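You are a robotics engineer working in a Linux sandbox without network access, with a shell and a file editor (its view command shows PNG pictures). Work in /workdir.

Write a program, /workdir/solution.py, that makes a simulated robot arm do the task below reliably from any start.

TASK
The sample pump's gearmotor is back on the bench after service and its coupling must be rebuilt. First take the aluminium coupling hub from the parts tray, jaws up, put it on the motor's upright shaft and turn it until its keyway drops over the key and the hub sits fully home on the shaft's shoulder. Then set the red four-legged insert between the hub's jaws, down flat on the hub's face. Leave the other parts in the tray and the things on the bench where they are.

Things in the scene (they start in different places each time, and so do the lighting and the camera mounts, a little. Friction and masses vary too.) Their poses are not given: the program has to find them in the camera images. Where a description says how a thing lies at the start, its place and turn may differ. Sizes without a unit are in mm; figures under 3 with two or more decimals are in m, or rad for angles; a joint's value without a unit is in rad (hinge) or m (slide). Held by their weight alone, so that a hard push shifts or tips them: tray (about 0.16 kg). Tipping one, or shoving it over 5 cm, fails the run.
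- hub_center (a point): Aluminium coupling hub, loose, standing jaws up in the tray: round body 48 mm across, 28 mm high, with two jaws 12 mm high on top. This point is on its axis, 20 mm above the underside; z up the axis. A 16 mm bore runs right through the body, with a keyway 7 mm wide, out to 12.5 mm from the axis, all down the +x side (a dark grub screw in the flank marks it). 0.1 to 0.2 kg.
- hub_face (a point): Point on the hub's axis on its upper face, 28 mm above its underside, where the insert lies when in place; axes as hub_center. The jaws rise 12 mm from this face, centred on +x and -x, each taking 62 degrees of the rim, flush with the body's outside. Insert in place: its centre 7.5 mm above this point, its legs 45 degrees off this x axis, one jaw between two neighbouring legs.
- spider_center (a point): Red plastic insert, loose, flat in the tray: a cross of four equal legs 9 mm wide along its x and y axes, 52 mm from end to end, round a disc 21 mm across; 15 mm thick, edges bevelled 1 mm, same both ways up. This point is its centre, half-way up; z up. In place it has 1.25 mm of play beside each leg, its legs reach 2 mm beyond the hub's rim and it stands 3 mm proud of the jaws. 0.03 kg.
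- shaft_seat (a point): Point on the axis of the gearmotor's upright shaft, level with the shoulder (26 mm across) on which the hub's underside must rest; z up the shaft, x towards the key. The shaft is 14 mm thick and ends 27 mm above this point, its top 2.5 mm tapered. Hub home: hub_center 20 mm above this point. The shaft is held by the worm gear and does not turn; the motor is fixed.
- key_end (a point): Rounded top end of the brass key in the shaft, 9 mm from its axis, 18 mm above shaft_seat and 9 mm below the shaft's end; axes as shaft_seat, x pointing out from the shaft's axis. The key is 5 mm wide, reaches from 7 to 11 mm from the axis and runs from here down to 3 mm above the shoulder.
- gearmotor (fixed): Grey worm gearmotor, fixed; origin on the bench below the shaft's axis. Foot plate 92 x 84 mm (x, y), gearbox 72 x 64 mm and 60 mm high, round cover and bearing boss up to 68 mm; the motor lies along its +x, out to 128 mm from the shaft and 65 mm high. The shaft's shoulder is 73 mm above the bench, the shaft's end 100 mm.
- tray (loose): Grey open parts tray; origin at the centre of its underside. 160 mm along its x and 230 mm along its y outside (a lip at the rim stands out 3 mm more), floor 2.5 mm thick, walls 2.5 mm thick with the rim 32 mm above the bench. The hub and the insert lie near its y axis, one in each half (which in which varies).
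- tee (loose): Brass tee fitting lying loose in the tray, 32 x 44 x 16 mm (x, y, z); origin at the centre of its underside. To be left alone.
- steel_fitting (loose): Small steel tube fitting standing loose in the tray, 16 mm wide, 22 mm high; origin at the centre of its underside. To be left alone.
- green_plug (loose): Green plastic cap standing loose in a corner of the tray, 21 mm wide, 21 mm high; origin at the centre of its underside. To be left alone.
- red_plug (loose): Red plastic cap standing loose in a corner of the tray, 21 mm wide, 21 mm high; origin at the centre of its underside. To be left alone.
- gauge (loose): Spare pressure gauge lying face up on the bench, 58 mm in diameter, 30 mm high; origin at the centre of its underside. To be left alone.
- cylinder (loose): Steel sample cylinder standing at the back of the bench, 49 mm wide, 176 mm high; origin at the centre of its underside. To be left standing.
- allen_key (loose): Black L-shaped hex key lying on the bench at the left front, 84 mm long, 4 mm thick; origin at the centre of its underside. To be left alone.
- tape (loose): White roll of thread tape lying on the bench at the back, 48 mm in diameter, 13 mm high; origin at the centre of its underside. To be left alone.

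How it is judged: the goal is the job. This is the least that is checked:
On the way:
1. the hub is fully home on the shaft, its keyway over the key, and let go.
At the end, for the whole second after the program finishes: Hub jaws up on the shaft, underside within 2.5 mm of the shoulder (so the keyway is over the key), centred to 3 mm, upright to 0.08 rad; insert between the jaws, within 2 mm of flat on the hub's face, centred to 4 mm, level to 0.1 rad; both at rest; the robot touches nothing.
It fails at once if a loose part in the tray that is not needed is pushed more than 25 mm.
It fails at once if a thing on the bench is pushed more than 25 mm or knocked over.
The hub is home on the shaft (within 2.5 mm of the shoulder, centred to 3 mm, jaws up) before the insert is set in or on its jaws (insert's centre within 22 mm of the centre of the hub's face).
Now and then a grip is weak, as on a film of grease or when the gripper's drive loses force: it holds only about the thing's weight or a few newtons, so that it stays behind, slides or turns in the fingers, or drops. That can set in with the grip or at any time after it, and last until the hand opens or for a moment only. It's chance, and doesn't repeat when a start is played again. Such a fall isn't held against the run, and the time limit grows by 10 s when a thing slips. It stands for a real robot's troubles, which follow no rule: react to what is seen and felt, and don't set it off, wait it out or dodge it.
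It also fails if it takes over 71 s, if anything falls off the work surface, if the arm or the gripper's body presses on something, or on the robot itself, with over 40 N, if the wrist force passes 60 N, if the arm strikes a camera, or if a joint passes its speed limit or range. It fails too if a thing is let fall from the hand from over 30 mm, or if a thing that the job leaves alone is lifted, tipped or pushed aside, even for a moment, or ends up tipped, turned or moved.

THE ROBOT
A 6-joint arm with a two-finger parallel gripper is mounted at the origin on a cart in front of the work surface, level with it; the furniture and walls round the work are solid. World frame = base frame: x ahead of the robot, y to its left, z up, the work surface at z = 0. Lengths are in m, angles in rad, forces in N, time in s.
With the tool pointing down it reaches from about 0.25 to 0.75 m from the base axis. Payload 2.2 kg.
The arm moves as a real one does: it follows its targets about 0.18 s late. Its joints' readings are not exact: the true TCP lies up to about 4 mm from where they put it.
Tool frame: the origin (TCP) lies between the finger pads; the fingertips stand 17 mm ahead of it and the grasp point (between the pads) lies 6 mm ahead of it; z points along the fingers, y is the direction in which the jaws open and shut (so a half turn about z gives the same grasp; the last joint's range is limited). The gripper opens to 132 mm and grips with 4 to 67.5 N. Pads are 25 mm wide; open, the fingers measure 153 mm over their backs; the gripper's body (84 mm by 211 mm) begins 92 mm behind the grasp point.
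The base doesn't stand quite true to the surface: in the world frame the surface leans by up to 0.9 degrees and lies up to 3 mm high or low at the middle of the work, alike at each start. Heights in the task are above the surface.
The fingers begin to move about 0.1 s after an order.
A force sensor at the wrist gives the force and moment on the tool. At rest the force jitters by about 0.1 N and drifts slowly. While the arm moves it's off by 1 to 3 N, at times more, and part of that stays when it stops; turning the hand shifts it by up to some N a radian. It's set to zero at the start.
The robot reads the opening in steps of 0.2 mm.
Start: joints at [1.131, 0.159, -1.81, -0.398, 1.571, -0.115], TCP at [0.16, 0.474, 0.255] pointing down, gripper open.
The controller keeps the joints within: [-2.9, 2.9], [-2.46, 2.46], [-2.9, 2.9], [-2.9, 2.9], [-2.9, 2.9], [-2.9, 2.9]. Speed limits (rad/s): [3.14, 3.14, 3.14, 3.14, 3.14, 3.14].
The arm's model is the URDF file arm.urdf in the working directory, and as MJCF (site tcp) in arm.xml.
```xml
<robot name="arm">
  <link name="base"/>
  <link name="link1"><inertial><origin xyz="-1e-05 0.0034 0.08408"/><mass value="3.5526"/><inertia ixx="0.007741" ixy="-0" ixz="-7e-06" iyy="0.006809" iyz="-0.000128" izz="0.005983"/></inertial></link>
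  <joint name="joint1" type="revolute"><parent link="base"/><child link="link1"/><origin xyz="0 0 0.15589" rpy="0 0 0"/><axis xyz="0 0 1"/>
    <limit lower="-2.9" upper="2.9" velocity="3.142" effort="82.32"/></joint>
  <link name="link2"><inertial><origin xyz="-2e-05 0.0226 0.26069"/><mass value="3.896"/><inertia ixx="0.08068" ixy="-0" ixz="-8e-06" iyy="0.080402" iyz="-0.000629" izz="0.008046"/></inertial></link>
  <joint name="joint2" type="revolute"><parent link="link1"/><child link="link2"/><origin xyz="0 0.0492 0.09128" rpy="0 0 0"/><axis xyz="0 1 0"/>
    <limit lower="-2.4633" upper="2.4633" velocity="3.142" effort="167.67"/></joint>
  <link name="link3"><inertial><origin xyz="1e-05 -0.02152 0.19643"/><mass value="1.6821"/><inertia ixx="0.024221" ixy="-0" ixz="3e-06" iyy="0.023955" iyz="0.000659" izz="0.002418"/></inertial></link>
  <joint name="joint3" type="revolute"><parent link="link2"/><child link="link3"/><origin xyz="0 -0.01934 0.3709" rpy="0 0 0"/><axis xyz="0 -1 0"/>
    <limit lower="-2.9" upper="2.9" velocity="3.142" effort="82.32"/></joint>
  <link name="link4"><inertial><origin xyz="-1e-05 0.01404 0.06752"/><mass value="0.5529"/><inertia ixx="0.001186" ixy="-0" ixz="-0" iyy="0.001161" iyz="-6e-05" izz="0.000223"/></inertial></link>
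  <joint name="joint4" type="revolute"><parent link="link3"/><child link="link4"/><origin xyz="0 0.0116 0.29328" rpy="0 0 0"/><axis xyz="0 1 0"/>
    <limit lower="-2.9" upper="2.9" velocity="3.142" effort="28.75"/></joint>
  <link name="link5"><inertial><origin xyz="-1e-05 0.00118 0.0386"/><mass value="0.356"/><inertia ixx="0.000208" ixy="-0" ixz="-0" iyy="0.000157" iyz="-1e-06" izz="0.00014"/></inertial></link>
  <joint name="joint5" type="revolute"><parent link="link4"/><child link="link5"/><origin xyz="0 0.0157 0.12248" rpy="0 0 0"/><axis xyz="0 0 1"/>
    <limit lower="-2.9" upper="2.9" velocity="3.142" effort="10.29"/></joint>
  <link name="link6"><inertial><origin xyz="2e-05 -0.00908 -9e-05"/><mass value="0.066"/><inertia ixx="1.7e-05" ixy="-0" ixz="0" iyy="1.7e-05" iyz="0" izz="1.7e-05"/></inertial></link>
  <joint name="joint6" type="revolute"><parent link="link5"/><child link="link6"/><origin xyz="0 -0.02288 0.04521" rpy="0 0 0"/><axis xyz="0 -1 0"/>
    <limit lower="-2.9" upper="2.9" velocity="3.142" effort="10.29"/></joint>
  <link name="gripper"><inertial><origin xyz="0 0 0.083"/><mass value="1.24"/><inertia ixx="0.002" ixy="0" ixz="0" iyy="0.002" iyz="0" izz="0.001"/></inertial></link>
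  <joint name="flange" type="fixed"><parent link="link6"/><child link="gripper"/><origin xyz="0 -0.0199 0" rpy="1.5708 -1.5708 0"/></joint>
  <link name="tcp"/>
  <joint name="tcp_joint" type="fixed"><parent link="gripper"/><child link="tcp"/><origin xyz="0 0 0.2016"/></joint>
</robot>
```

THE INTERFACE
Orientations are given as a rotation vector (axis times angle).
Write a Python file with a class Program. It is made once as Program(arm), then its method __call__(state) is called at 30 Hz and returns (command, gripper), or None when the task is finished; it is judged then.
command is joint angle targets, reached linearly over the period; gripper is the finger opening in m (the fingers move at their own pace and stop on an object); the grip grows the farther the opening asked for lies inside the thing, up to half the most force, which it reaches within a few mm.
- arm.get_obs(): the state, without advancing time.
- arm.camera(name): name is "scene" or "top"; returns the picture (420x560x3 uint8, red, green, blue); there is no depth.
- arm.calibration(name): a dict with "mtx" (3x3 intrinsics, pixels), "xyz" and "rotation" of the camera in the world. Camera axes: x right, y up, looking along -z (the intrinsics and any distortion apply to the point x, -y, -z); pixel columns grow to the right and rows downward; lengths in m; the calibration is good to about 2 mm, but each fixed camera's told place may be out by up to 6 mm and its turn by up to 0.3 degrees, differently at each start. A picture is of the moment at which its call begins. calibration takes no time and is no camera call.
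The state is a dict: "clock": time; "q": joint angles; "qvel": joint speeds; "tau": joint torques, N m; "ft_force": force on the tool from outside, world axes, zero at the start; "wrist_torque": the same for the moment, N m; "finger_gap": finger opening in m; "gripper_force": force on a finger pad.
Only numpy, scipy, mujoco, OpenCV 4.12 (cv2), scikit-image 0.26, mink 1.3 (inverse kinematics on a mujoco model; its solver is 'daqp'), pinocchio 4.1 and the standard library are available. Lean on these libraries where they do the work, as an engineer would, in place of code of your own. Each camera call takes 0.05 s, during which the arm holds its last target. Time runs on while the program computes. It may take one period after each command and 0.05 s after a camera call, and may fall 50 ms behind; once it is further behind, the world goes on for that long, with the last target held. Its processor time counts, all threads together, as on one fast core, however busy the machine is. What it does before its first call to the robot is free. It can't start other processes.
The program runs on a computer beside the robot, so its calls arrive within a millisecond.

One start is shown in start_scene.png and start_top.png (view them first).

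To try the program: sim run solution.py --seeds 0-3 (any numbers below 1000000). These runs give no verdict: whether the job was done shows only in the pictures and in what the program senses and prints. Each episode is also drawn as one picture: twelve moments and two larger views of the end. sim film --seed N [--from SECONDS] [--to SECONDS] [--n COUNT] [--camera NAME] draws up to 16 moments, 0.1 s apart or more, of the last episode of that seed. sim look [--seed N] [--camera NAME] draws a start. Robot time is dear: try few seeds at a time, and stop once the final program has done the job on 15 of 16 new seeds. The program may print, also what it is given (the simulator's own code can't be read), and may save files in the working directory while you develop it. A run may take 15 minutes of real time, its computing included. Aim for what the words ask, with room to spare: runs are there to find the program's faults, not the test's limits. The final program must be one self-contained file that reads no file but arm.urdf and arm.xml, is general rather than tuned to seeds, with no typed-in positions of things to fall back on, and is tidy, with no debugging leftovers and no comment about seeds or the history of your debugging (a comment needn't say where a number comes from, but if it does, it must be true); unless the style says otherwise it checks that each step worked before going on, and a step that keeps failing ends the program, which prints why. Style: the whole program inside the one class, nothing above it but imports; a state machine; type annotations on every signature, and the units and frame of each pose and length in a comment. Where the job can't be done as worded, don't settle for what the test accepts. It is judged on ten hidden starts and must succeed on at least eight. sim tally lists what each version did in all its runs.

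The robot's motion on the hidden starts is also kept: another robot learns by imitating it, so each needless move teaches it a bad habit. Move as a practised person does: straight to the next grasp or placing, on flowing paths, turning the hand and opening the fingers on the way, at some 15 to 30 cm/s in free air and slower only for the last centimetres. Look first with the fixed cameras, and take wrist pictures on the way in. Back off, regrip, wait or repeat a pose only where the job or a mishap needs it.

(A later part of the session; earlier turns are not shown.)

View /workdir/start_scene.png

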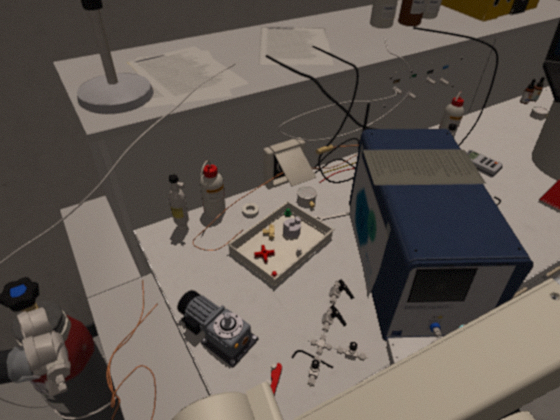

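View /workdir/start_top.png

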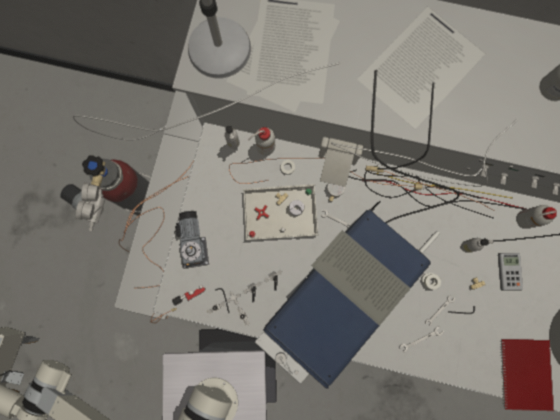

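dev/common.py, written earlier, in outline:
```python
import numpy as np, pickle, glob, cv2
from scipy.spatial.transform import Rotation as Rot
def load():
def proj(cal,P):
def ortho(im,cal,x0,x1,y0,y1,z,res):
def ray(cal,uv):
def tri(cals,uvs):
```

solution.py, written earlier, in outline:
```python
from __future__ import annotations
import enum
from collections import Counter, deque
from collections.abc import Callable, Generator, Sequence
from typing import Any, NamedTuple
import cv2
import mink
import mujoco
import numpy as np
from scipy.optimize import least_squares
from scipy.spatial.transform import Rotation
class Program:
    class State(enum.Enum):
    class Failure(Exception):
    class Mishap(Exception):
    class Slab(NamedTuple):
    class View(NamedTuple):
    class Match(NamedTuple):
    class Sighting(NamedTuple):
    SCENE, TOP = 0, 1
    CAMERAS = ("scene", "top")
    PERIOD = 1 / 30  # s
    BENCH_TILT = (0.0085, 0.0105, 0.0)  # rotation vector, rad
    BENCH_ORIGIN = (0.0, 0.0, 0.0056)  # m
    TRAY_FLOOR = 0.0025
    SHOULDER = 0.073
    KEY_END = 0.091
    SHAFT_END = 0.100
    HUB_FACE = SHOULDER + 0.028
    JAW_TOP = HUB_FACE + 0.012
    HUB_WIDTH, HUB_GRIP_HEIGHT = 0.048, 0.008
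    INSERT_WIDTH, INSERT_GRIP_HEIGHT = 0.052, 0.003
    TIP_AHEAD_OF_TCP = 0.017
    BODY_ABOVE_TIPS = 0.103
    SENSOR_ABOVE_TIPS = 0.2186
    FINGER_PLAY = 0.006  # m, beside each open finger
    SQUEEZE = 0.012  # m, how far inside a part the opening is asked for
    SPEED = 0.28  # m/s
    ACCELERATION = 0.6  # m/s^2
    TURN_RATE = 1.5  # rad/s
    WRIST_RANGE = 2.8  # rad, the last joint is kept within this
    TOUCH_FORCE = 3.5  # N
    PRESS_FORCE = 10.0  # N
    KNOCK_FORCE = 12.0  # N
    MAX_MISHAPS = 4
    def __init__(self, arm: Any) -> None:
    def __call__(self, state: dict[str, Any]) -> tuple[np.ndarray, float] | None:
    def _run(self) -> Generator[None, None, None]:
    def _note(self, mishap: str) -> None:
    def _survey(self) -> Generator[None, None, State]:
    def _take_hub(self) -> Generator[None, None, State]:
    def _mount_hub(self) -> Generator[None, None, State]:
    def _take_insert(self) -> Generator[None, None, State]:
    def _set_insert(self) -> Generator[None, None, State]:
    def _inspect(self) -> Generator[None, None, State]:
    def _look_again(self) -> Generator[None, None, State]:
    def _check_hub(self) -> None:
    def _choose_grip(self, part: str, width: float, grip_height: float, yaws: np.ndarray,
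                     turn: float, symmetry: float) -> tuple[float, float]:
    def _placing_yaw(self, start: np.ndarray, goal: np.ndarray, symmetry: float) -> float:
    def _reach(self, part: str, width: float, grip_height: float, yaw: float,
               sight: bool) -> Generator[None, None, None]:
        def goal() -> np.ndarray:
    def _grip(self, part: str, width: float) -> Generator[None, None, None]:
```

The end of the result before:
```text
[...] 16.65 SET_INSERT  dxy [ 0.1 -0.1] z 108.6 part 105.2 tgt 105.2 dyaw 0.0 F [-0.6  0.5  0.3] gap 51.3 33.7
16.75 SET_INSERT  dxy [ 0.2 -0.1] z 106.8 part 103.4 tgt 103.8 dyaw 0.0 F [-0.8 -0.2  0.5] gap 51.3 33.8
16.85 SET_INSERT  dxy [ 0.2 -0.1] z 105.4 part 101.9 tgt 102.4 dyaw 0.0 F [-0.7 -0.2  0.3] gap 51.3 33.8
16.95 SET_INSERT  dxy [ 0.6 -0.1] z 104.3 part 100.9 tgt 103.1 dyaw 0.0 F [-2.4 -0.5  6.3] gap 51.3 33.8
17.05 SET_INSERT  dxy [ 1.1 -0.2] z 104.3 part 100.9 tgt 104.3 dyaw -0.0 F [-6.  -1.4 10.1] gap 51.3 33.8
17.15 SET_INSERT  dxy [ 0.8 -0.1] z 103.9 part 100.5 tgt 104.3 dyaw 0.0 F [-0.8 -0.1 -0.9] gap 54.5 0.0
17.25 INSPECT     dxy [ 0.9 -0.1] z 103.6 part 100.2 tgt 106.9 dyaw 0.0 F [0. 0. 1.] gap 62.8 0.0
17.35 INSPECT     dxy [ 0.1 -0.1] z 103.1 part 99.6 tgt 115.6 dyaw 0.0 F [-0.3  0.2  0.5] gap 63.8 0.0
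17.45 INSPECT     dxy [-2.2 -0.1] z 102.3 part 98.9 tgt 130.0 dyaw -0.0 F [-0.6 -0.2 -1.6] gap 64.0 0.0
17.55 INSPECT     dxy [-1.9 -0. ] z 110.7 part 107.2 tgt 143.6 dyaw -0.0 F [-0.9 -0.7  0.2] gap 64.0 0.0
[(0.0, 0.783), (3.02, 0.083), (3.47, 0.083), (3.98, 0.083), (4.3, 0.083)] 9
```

```bash
cd /workdir; python - <<'E'
import sys; sys.path[:0]=['dev','.']
from common import *
import solution,mujoco
R=pickle.load(open('data/run_a_0.09388.pkl','rb'))
class Arm:
    def get_obs(s): return R['rec'][0]
    def calibration(s,n): return R['cal'][0]
P=solution.Program(Arm()); qc=np.array([P._joints(l['target']) for l in R['rec']])
m=mujoco.MjModel.from_xml_path('arm.xml'); d=mujoco.MjData(m); G=[]
for l in R['rec']:
    d.qpos[:]=l['q']; d.qvel[:]=l['qvel']; mujoco.mj_forward(m,d); G.append(d.qfrc_bias.copy())
g=lambda k:np.array([l[k] for l in R['rec']]); t=g('clock'); k=(t>10.2)&(t<16.3); r=g('tau')-G
rows=[]
for j in range(4):
    rows+=[(f'v{j+1} cmd,meas',np.c_[np.gradient(qc[:,j],t),g('qvel')[:,j]][k]),(f'tau{j+1}',r[k,j])]
plot(t[k],rows,'/tmp/p.png',H=150)
E
```

View /tmp/p.png

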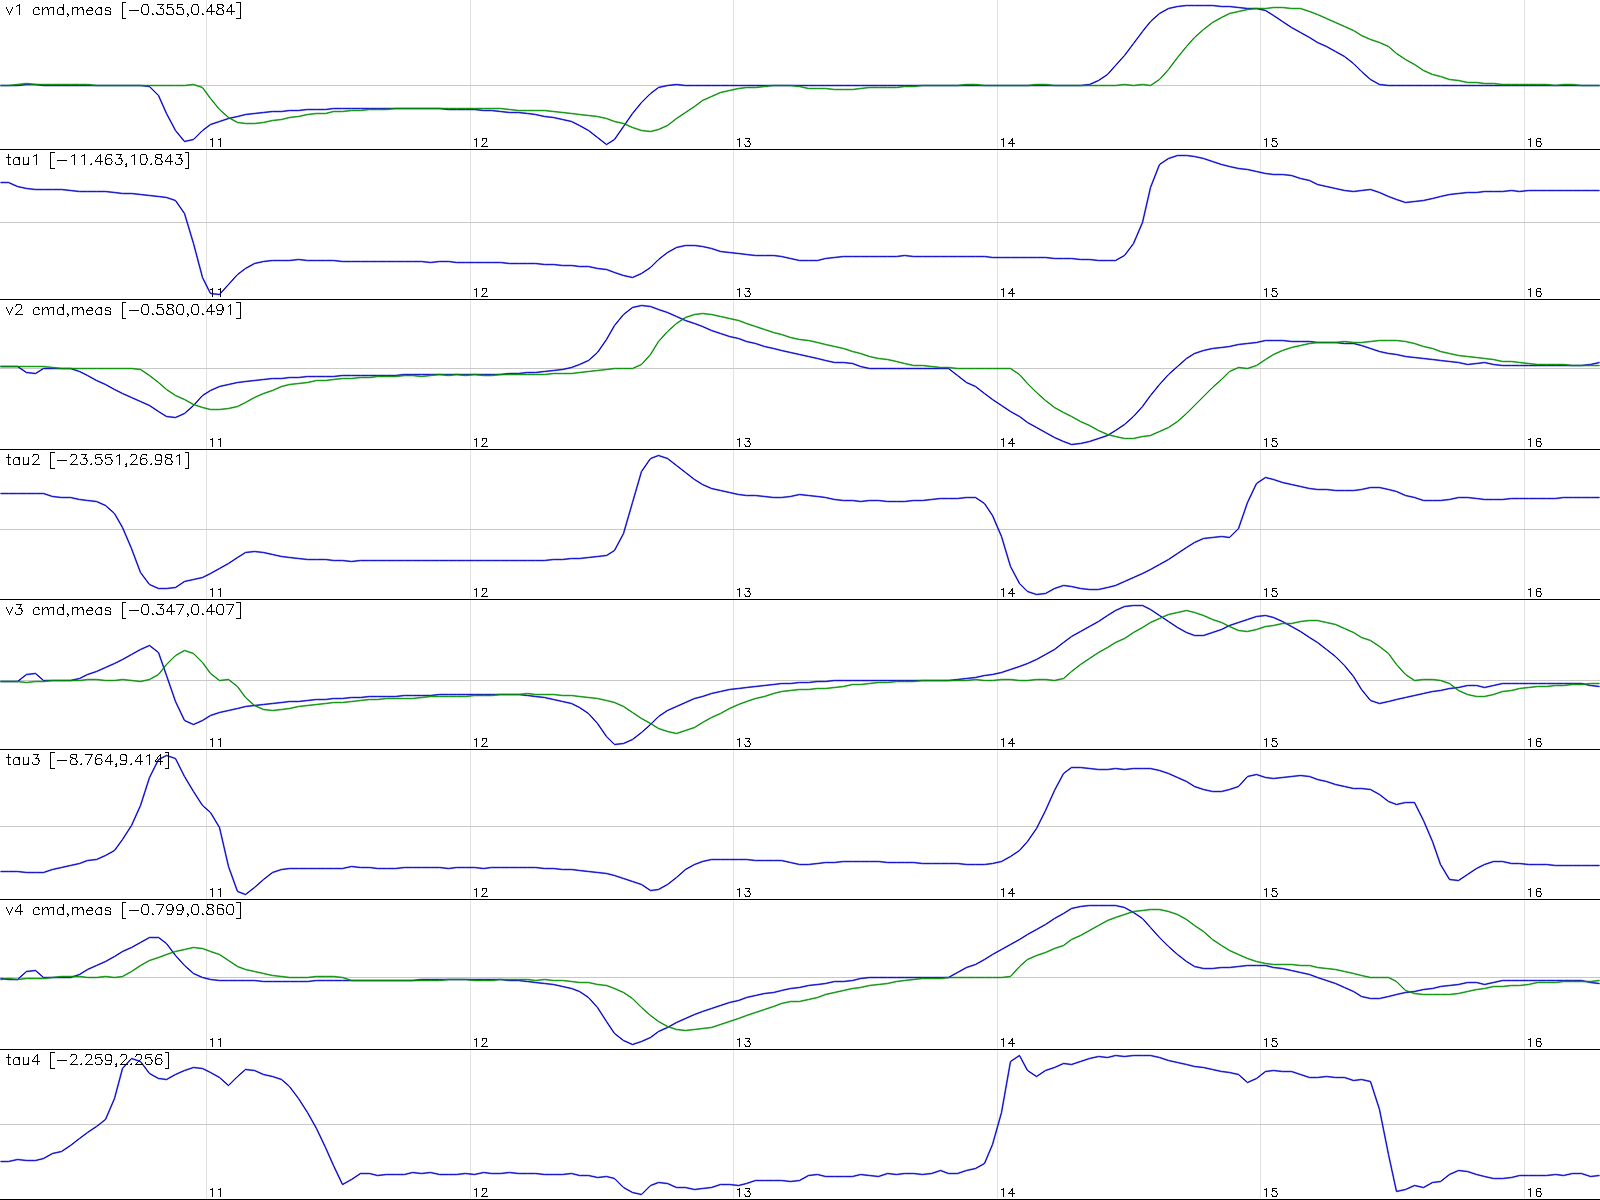

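```bash
cd /workdir; cat > dev/t_id.py <<'E'
import sys; sys.path[:0]=['dev','.']
from common import *
import solution,mujoco
from scipy.optimize import least_squares
from scipy.signal import lfilter
from scipy.interpolate import CubicSpline
np.set_printoptions(precision=3,suppress=True,linewidth=200)
m=mujoco.MjModel.from_xml_path('arm.xml'); d=mujoco.MjData(m); runs=[]; dt=1/240
def add(rec,qc,tmax=99):
    g=lambda k:np.array([l[k] for l in rec]); t=g('clock'); G=[]
    for l in rec:
        d.qpos[:]=l['q']; d.qvel[:]=0; mujoco.mj_forward(m,d); G.append(d.qfrc_bias.copy())
    tt=np.arange(t[0]-.5,min(t[-1],tmax),dt); tn=np.r_[t[1:],t[-1]+1/30]
    kt=np.c_[tn-1/30+1e-6,tn].ravel(); kq=np.stack([np.vstack([qc[:1],qc[:-1]]),qc],1).reshape(-1,6)
    runs.append(dict(t=t[t<tt[-1]],tt=tt,c=np.array([np.interp(tt,kt,kq[:,j]) for j in range(6)]).T,q=CubicSpline(t,g('q'))(np.clip(tt,t[0],None)),v=g('qvel')[t<tt[-1]],r=(g('tau')-G)[t<tt[-1]]))
for f in glob.glob('data/run_a*'):
    R=pickle.load(open(f,'rb'))
    class Arm:
        def get_obs(s): return R['rec'][0]
        def calibration(s,n): return R['cal'][0]
    P=solution.Program(Arm()); add(R['rec'],np.array([P._joints(l['target']) for l in R['rec']]))
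log,_=pickle.load(open('data/ex1.pkl','rb')); add(log,np.array([l['qc'] for l in log]),15.9)
def lp(x,T): a=np.exp(-dt/T); return lfilter([1-a],[1,-a],x-x[0],axis=0)+x[0]
def model(x,j,gate,full=False):
    D,T1,v0=x; A=[];Y=[]
    for R in runs:
        c=np.array([np.interp(R['tt']-D,R['tt'],k) for k in R['c'].T]).T; f=lp(c,T1); fv=np.gradient(f,dt,axis=0); e=f[:,j]-R['q'][:,j]
        s={'max':abs(fv).max(1),'own':abs(fv[:,j]),'err':abs(e)*10,'maxmeas':abs(np.gradient(R['q'],dt,axis=0)).max(1),'max4':abs(fv[:,:4]).max(1)}[gate]
        I=np.cumsum(e/(1+np.exp(np.clip((s-v0)/(.05*v0),-50,50))))*dt; at=lambda y:np.interp(R['t'],R['tt'],y)
        A.append(np.c_[at(e),at(fv[:,j]),-R['v'][:,j],at(I)]); Y.append(R['r'][:,j])
    A=np.vstack(A);Y=np.concatenate(Y); k=np.linalg.lstsq(A,Y)[0]
    return (k,A@k,Y) if full else A@k-Y
for j in (0,1,2):
  for gate in ('max','maxmeas','own','err'):
    s=min((least_squares(model,[.04,.08,v],args=(j,gate),bounds=([0,.005,.005],[.3,.3,5]),diff_step=.02,x_scale=[.02,.02,.1],max_nfev=25) for v in (.1,.3,1)),key=lambda s:s.cost)
    print(j+1,gate,s.x,'rms',s.fun.std().round(2),'Kp,Kdff,Kd,Ki',model(s.x,j,gate,True)[0].round())
E
OMP_NUM_THREADS=1 python dev/t_id.py
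```

```text
1 max [0.002 0.057 0.262] rms 3.71 Kp,Kdff,Kd,Ki [556.  -5.  51. 164.]
1 maxmeas [0.038 0.078 0.461] rms 3.98 Kp,Kdff,Kd,Ki [474.  24.  42.  54.]
1 own [0.053 0.133 0.767] rms 3.39 Kp,Kdff,Kd,Ki [462.  95.  82. 368.]
1 err [0.004 0.132 0.062] rms 3.3 Kp,Kdff,Kd,Ki [ 568.    5.   19. 3124.]
2 max [0.044 0.111 0.436] rms 4.8 Kp,Kdff,Kd,Ki [1951.   66.   95. 1865.]
2 maxmeas [0.    0.107 0.43 ] rms 4.73 Kp,Kdff,Kd,Ki [1985.  -30.   96. 1133.]
2 own [0.025 0.077 0.293] rms 5.12 Kp,Kdff,Kd,Ki [1402.   25.  104.  624.]
2 err [0.052 0.127 0.102] rms 5.27 Kp,Kdff,Kd,Ki [1379.  122.  101. 1615.]
3 max [0.    0.068 0.452] rms 2.63 Kp,Kdff,Kd,Ki [757. -14.  60. 230.]
3 maxmeas [0.049 0.086 0.507] rms 2.79 Kp,Kdff,Kd,Ki [827.  26.  55. 312.]
3 own [0.042 0.093 0.276] rms 2.98 Kp,Kdff,Kd,Ki [728.  22.  43. 262.]
3 err [0.005 0.081 0.379] rms 2.89 Kp,Kdff,Kd,Ki [711.  -6.  48. 131.]
```

```bash
cd /workdir; python - <<'E'
import sys; sys.path[:0]=['dev','.']
from common import *
import solution
np.set_printoptions(precision=2,suppress=True,linewidth=200)
for f,ws in (('data/run_a_0.09388.pkl',[(4.1,4.8),(7.7,8.4),(12.7,13.8)]),('data/run_a_0.09849.pkl',[(9.9,11.2)])):
    R=pickle.load(open(f,'rb'))
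    class Arm:
        def get_obs(s): return R['rec'][0]
        def calibration(s,n): return R['cal'][0]
    P=solution.Program(Arm()); qc=np.array([P._joints(l['target']) for l in R['rec']])
    for a,b in ws:
        print()
        for i,(l,c) in enumerate(zip(R['rec'],qc)):
            if a<l['clock']<b and (i%2==0 or a>12): print(f"{l['clock']:.2f} e",(c-l['q'])[[0,1,2,3,5]]*1e3,'tau1',round(l['tau'][0],2),'v',l['qvel'][:4],'F',np.linalg.norm(l['ft_force']).round(1),'z',round(l['hand'][2]*1e3))
E
```

```text

4.17 e [ -11.37  115.25    5.49 -106.79   -8.07] tau1 -4.69 v [-0.1   0.55  0.15 -0.46] F 5.9 z 110
4.23 e [  -5.81   98.     -6.11 -100.37   -4.64] tau1 -4.31 v [-0.06  0.54 -0.01 -0.5 ] F 6.5 z 95
4.30 e [ -2.71  81.49 -11.2  -90.33  -2.57] tau1 -4.67 v [-0.03  0.45  0.   -0.48] F 4.4 z 80
4.42 e [ -0.61  62.29 -14.85 -72.38  -0.93] tau1 -5.05 v [-0.01  0.26 -0.06 -0.31] F 5.7 z 60
4.48 e [ -0.3   55.79 -13.43 -63.12  -0.55] tau1 -5.37 v [-0.    0.25 -0.07 -0.36] F 4.7 z 52
4.55 e [ -0.21  47.5  -10.56 -51.09  -0.38] tau1 -5.42 v [-0.    0.24 -0.07 -0.3 ] F 5.0 z 44
4.62 e [ -0.18  38.84  -7.48 -40.4   -0.25] tau1 -5.47 v [ 0.    0.22 -0.06 -0.25] F 5.2 z 36
4.68 e [ -0.18  30.33  -5.13 -31.13  -0.16] tau1 -5.51 v [-0.    0.19 -0.04 -0.2 ] F 5.2 z 29
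4.75 e [ -0.18  22.48  -3.45 -23.14  -0.12] tau1 -5.55 v [-0.    0.15 -0.03 -0.16] F 4.5 z 23

7.75 e [ 23.45  33.53  -8.95 -46.58  -3.31] tau1 3.43 v [ 0.19  0.18  0.   -0.2 ] F 2.0 z 143
7.82 e [ 13.46  28.49 -14.55 -44.81  -1.2 ] tau1 3.37 v [ 0.11  0.17 -0.   -0.22] F 3.1 z 138
7.88 e [  7.64  23.28 -18.86 -39.66  -0.39] tau1 3.96 v [ 0.06  0.14 -0.01 -0.22] F 1.6 z 134
7.95 e [  4.48  18.73 -19.03 -32.59  -0.08] tau1 4.54 v [ 0.03  0.12 -0.08 -0.2 ] F 1.7 z 130
8.02 e [  2.77  14.53 -15.11 -26.3    0.03] tau1 4.81 v [ 0.02  0.1  -0.1  -0.15] F 2.0 z 125
8.08 e [  1.78  10.91 -10.9  -20.73   0.07] tau1 4.98 v [ 0.01  0.07 -0.07 -0.13] F 2.4 z 120
8.15 e [  1.2    8.94  -8.51 -17.3    0.09] tau1 5.1 v [ 0.01  0.06 -0.05 -0.1 ] F 2.5 z 117
8.22 e [  0.81   7.28  -6.79 -13.66   0.1 ] tau1 5.06 v [ 0.    0.04 -0.04 -0.09] F 3.0 z 115
8.28 e [  0.55   6.21  -5.64 -11.22   0.11] tau1 5.12 v [ 0.    0.04 -0.03 -0.07] F 2.6 z 113
8.35 e [ 0.37  5.58 -4.84 -9.86  0.12] tau1 5.09 v [ 0.    0.03 -0.02 -0.06] F 2.1 z 112

12.72 e [ -46.91   84.23  -62.93 -137.29   75.09] tau1 -5.96 v [-0.27  0.21 -0.26 -0.53] F 6.1 z 121
12.75 e [ -38.4    90.74  -59.84 -139.38   54.98] tau1 -4.83 v [-0.25  0.29 -0.28 -0.59] F 6.3 z 116
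12.78 e [ -30.84   93.87  -55.43 -138.16   40.09] tau1 -4.04 v [-0.2   0.35 -0.29 -0.62] F 6.9 z 110
12.82 e [ -24.6    94.35  -50.37 -134.53   29.19] tau1 -3.67 v [-0.16  0.4  -0.28 -0.64] F 5.6 z 103
12.85 e [ -19.75   92.8   -45.15 -129.09   21.26] tau1 -3.59 v [-0.13  0.42 -0.26 -0.63] F 6.2 z 95
12.88 e [ -16.12   89.91  -40.15 -122.51   15.53] tau1 -3.84 v [-0.09  0.42 -0.23 -0.62] F 5.9 z 88
12.92 e [ -13.5    86.18  -35.56 -115.3    11.39] tau1 -4.2 v [-0.07  0.42 -0.21 -0.6 ] F 5.9 z 81
12.95 e [ -11.67   81.93  -31.45 -107.74    8.43] tau1 -4.55 v [-0.04  0.41 -0.18 -0.57] F 6.1 z 74
12.98 e [ -10.4    77.42  -27.82 -100.17    6.3 ] tau1 -4.8 v [-0.03  0.39 -0.16 -0.53] F 4.8 z 68
13.02 e [ -9.55  72.83 -24.64 -92.77   4.78] tau1 -4.97 v [-0.02  0.37 -0.13 -0.5 ] F 5.6 z 62
13.05 e [ -8.98  68.21 -21.85 -85.59   3.69] tau1 -5.07 v [-0.02  0.35 -0.12 -0.46] F 5.1 z 56
13.08 e [ -8.61  63.67 -19.43 -78.77   2.91] tau1 -5.25 v [-0.01  0.32 -0.1  -0.42] F 5.7 z 51
13.12 e [ -8.37  59.28 -17.33 -72.35   2.36] tau1 -5.3 v [-0.01  0.3  -0.09 -0.39] F 5.6 z 46
13.15 e [ -8.22  55.01 -15.5  -66.3    1.95] tau1 -5.36 v [-0.    0.28 -0.07 -0.35] F 4.9 z 42
13.18 e [ -8.12  50.88 -13.92 -60.62   1.67] tau1 -5.44 v [-0.    0.26 -0.06 -0.32] F 5.8 z 38
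13.22 e [ -8.07  46.9  -12.56 -55.27   1.45] tau1 -5.68 v [-0.    0.24 -0.06 -0.3 ] F 5.6 z 34
13.25 e [ -7.93  43.01 -11.28 -49.87   1.2 ] tau1 -6.13 v [-0.01  0.23 -0.05 -0.29] F 5.2 z 31
13.28 e [ -7.54  39.07  -9.96 -44.41   0.99] tau1 -6.04 v [-0.02  0.22 -0.05 -0.27] F 5.6 z 28
13.32 e [ -6.95  34.84  -8.6  -38.98   0.82] tau1 -6.06 v [-0.02  0.2  -0.05 -0.24] F 5.7 z 25
13.35 e [ -6.2   30.97  -7.31 -34.4    0.69] tau1 -5.71 v [-0.02  0.18 -0.04 -0.21] F 5.1 z 22
13.38 e [ -5.41  26.68  -6.06 -29.62   0.58] tau1 -5.61 v [-0.03  0.17 -0.04 -0.19] F 5.2 z 19
13.42 e [ -4.61  22.81  -4.99 -25.42   0.49] tau1 -5.5 v [-0.02  0.15 -0.03 -0.17] F 5.7 z 17
13.45 e [ -3.85  19.54  -4.12 -21.92   0.42] tau1 -5.5 v [-0.02  0.13 -0.02 -0.14] F 5.7 z 15
13.48 e [ -3.15  16.53  -3.4  -18.69   0.36] tau1 -5.44 v [-0.02  0.12 -0.02 -0.13] F 5.7 z 13
13.52 e [ -2.54  13.01  -2.73 -14.85   0.3 ] tau1 -5.4 v [-0.02  0.09 -0.02 -0.11] F 5.5 z 11
13.55 e [ -2.    10.04  -2.19 -11.54   0.25] tau1 -5.42 v [-0.01  0.08 -0.02 -0.1 ] F 5.4 z 10
13.58 e [-1.54  7.54 -1.76 -8.75  0.22] tau1 -5.39 v [-0.01  0.07 -0.01 -0.07] F 5.5 z 9
13.62 e [-1.16  5.54 -1.41 -6.54  0.18] tau1 -5.4 v [-0.01  0.05 -0.01 -0.05] F 5.6 z 8
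13.65 e [-0.84  4.02 -1.13 -4.86  0.15] tau1 -5.35 v [-0.01  0.04 -0.01 -0.04] F 5.8 z 7
13.68 e [-0.6   2.91 -0.91 -3.6   0.13] tau1 -5.47 v [-0.01  0.03 -0.01 -0.03] F 5.9 z 7
13.72 e [-0.4   2.13 -0.75 -2.65  0.11] tau1 -5.45 v [-0.    0.02 -0.   -0.02] F 5.8 z 6
13.75 e [-0.25  1.6  -0.62 -1.94  0.09] tau1 -5.46 v [-0.    0.01 -0.   -0.02] F 6.1 z 6
13.78 e [-0.15  1.24 -0.54 -1.41  0.08] tau1 -5.41 v [-0.    0.01 -0.   -0.01] F 5.8 z 6

9.95 e [ -38.5    92.62  -45.05 -125.05  -51.58] tau1 -3.37 v [-0.27  0.37 -0.17 -0.52] F 1.5 z 116
10.02 e [ -23.93   90.1   -41.81 -121.17  -29.61] tau1 -2.97 v [-0.16  0.42 -0.19 -0.56] F 0.9 z 102
10.08 e [ -15.57   83.09  -35.8  -110.56  -17.02] tau1 -3.64 v [-0.09  0.41 -0.18 -0.55] F 2.3 z 87
10.15 e [-11.39  74.48 -29.52 -97.38 -10.19] tau1 -4.41 v [-0.04  0.38 -0.15 -0.51] F 1.9 z 73
10.22 e [ -9.47  65.61 -24.07 -83.9   -6.61] tau1 -4.98 v [-0.02  0.34 -0.12 -0.45] F 2.7 z 61
10.28 e [ -8.63  57.13 -19.69 -71.34  -4.78] tau1 -5.19 v [-0.01  0.29 -0.09 -0.38] F 1.8 z 50
10.35 e [ -8.3   49.21 -16.28 -60.07  -3.85] tau1 -5.33 v [-0.    0.25 -0.07 -0.32] F 2.7 z 41
10.42 e [ -8.04  41.74 -13.48 -49.55  -2.96] tau1 -6.1 v [-0.01  0.22 -0.06 -0.29] F 2.8 z 34
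10.48 e [ -6.99  34.12 -10.34 -39.07  -2.11] tau1 -5.93 v [-0.02  0.19 -0.06 -0.24] F 2.1 z 27
10.55 e [ -5.41  26.62  -7.32 -30.28  -1.53] tau1 -5.56 v [-0.03  0.17 -0.05 -0.19] F 2.2 z 21
10.62 e [ -3.84  19.41  -4.95 -22.29  -1.13] tau1 -5.43 v [-0.02  0.13 -0.03 -0.15] F 2.2 z 16
10.68 e [ -2.51  13.77  -3.39 -16.    -0.83] tau1 -5.37 v [-0.02  0.1  -0.02 -0.11] F 2.1 z 12
10.75 e [-1.51  8.24 -2.23 -9.73 -0.62] tau1 -5.33 v [-0.01  0.07 -0.01 -0.08] F 2.0 z 10
10.82 e [-0.83  4.49 -1.46 -5.47 -0.47] tau1 -5.38 v [-0.01  0.04 -0.01 -0.05] F 2.0 z 8
10.88 e [-0.39  2.35 -0.97 -2.98 -0.36] tau1 -5.36 v [-0.    0.02 -0.01 -0.03] F 2.3 z 7
10.95 e [-0.14  1.32 -0.68 -1.58 -0.28] tau1 -5.41 v [-0.    0.01 -0.   -0.02] F 2.5 z 6
11.02 e [-0.01  0.84 -0.5  -0.82 -0.2 ] tau1 -5.47 v [-0.    0.01 -0.   -0.01] F 2.4 z 6
11.08 e [ 0.05 -2.52 -0.05  3.08 -0.16] tau1 -5.4 v [ 0.    0.   -0.   -0.01] F 2.9 z 6
11.15 e [  0.03 -10.86   0.98  12.58  -0.14] tau1 -5.55 v [-0. -0. -0.  0.] F 2.7 z 6
```

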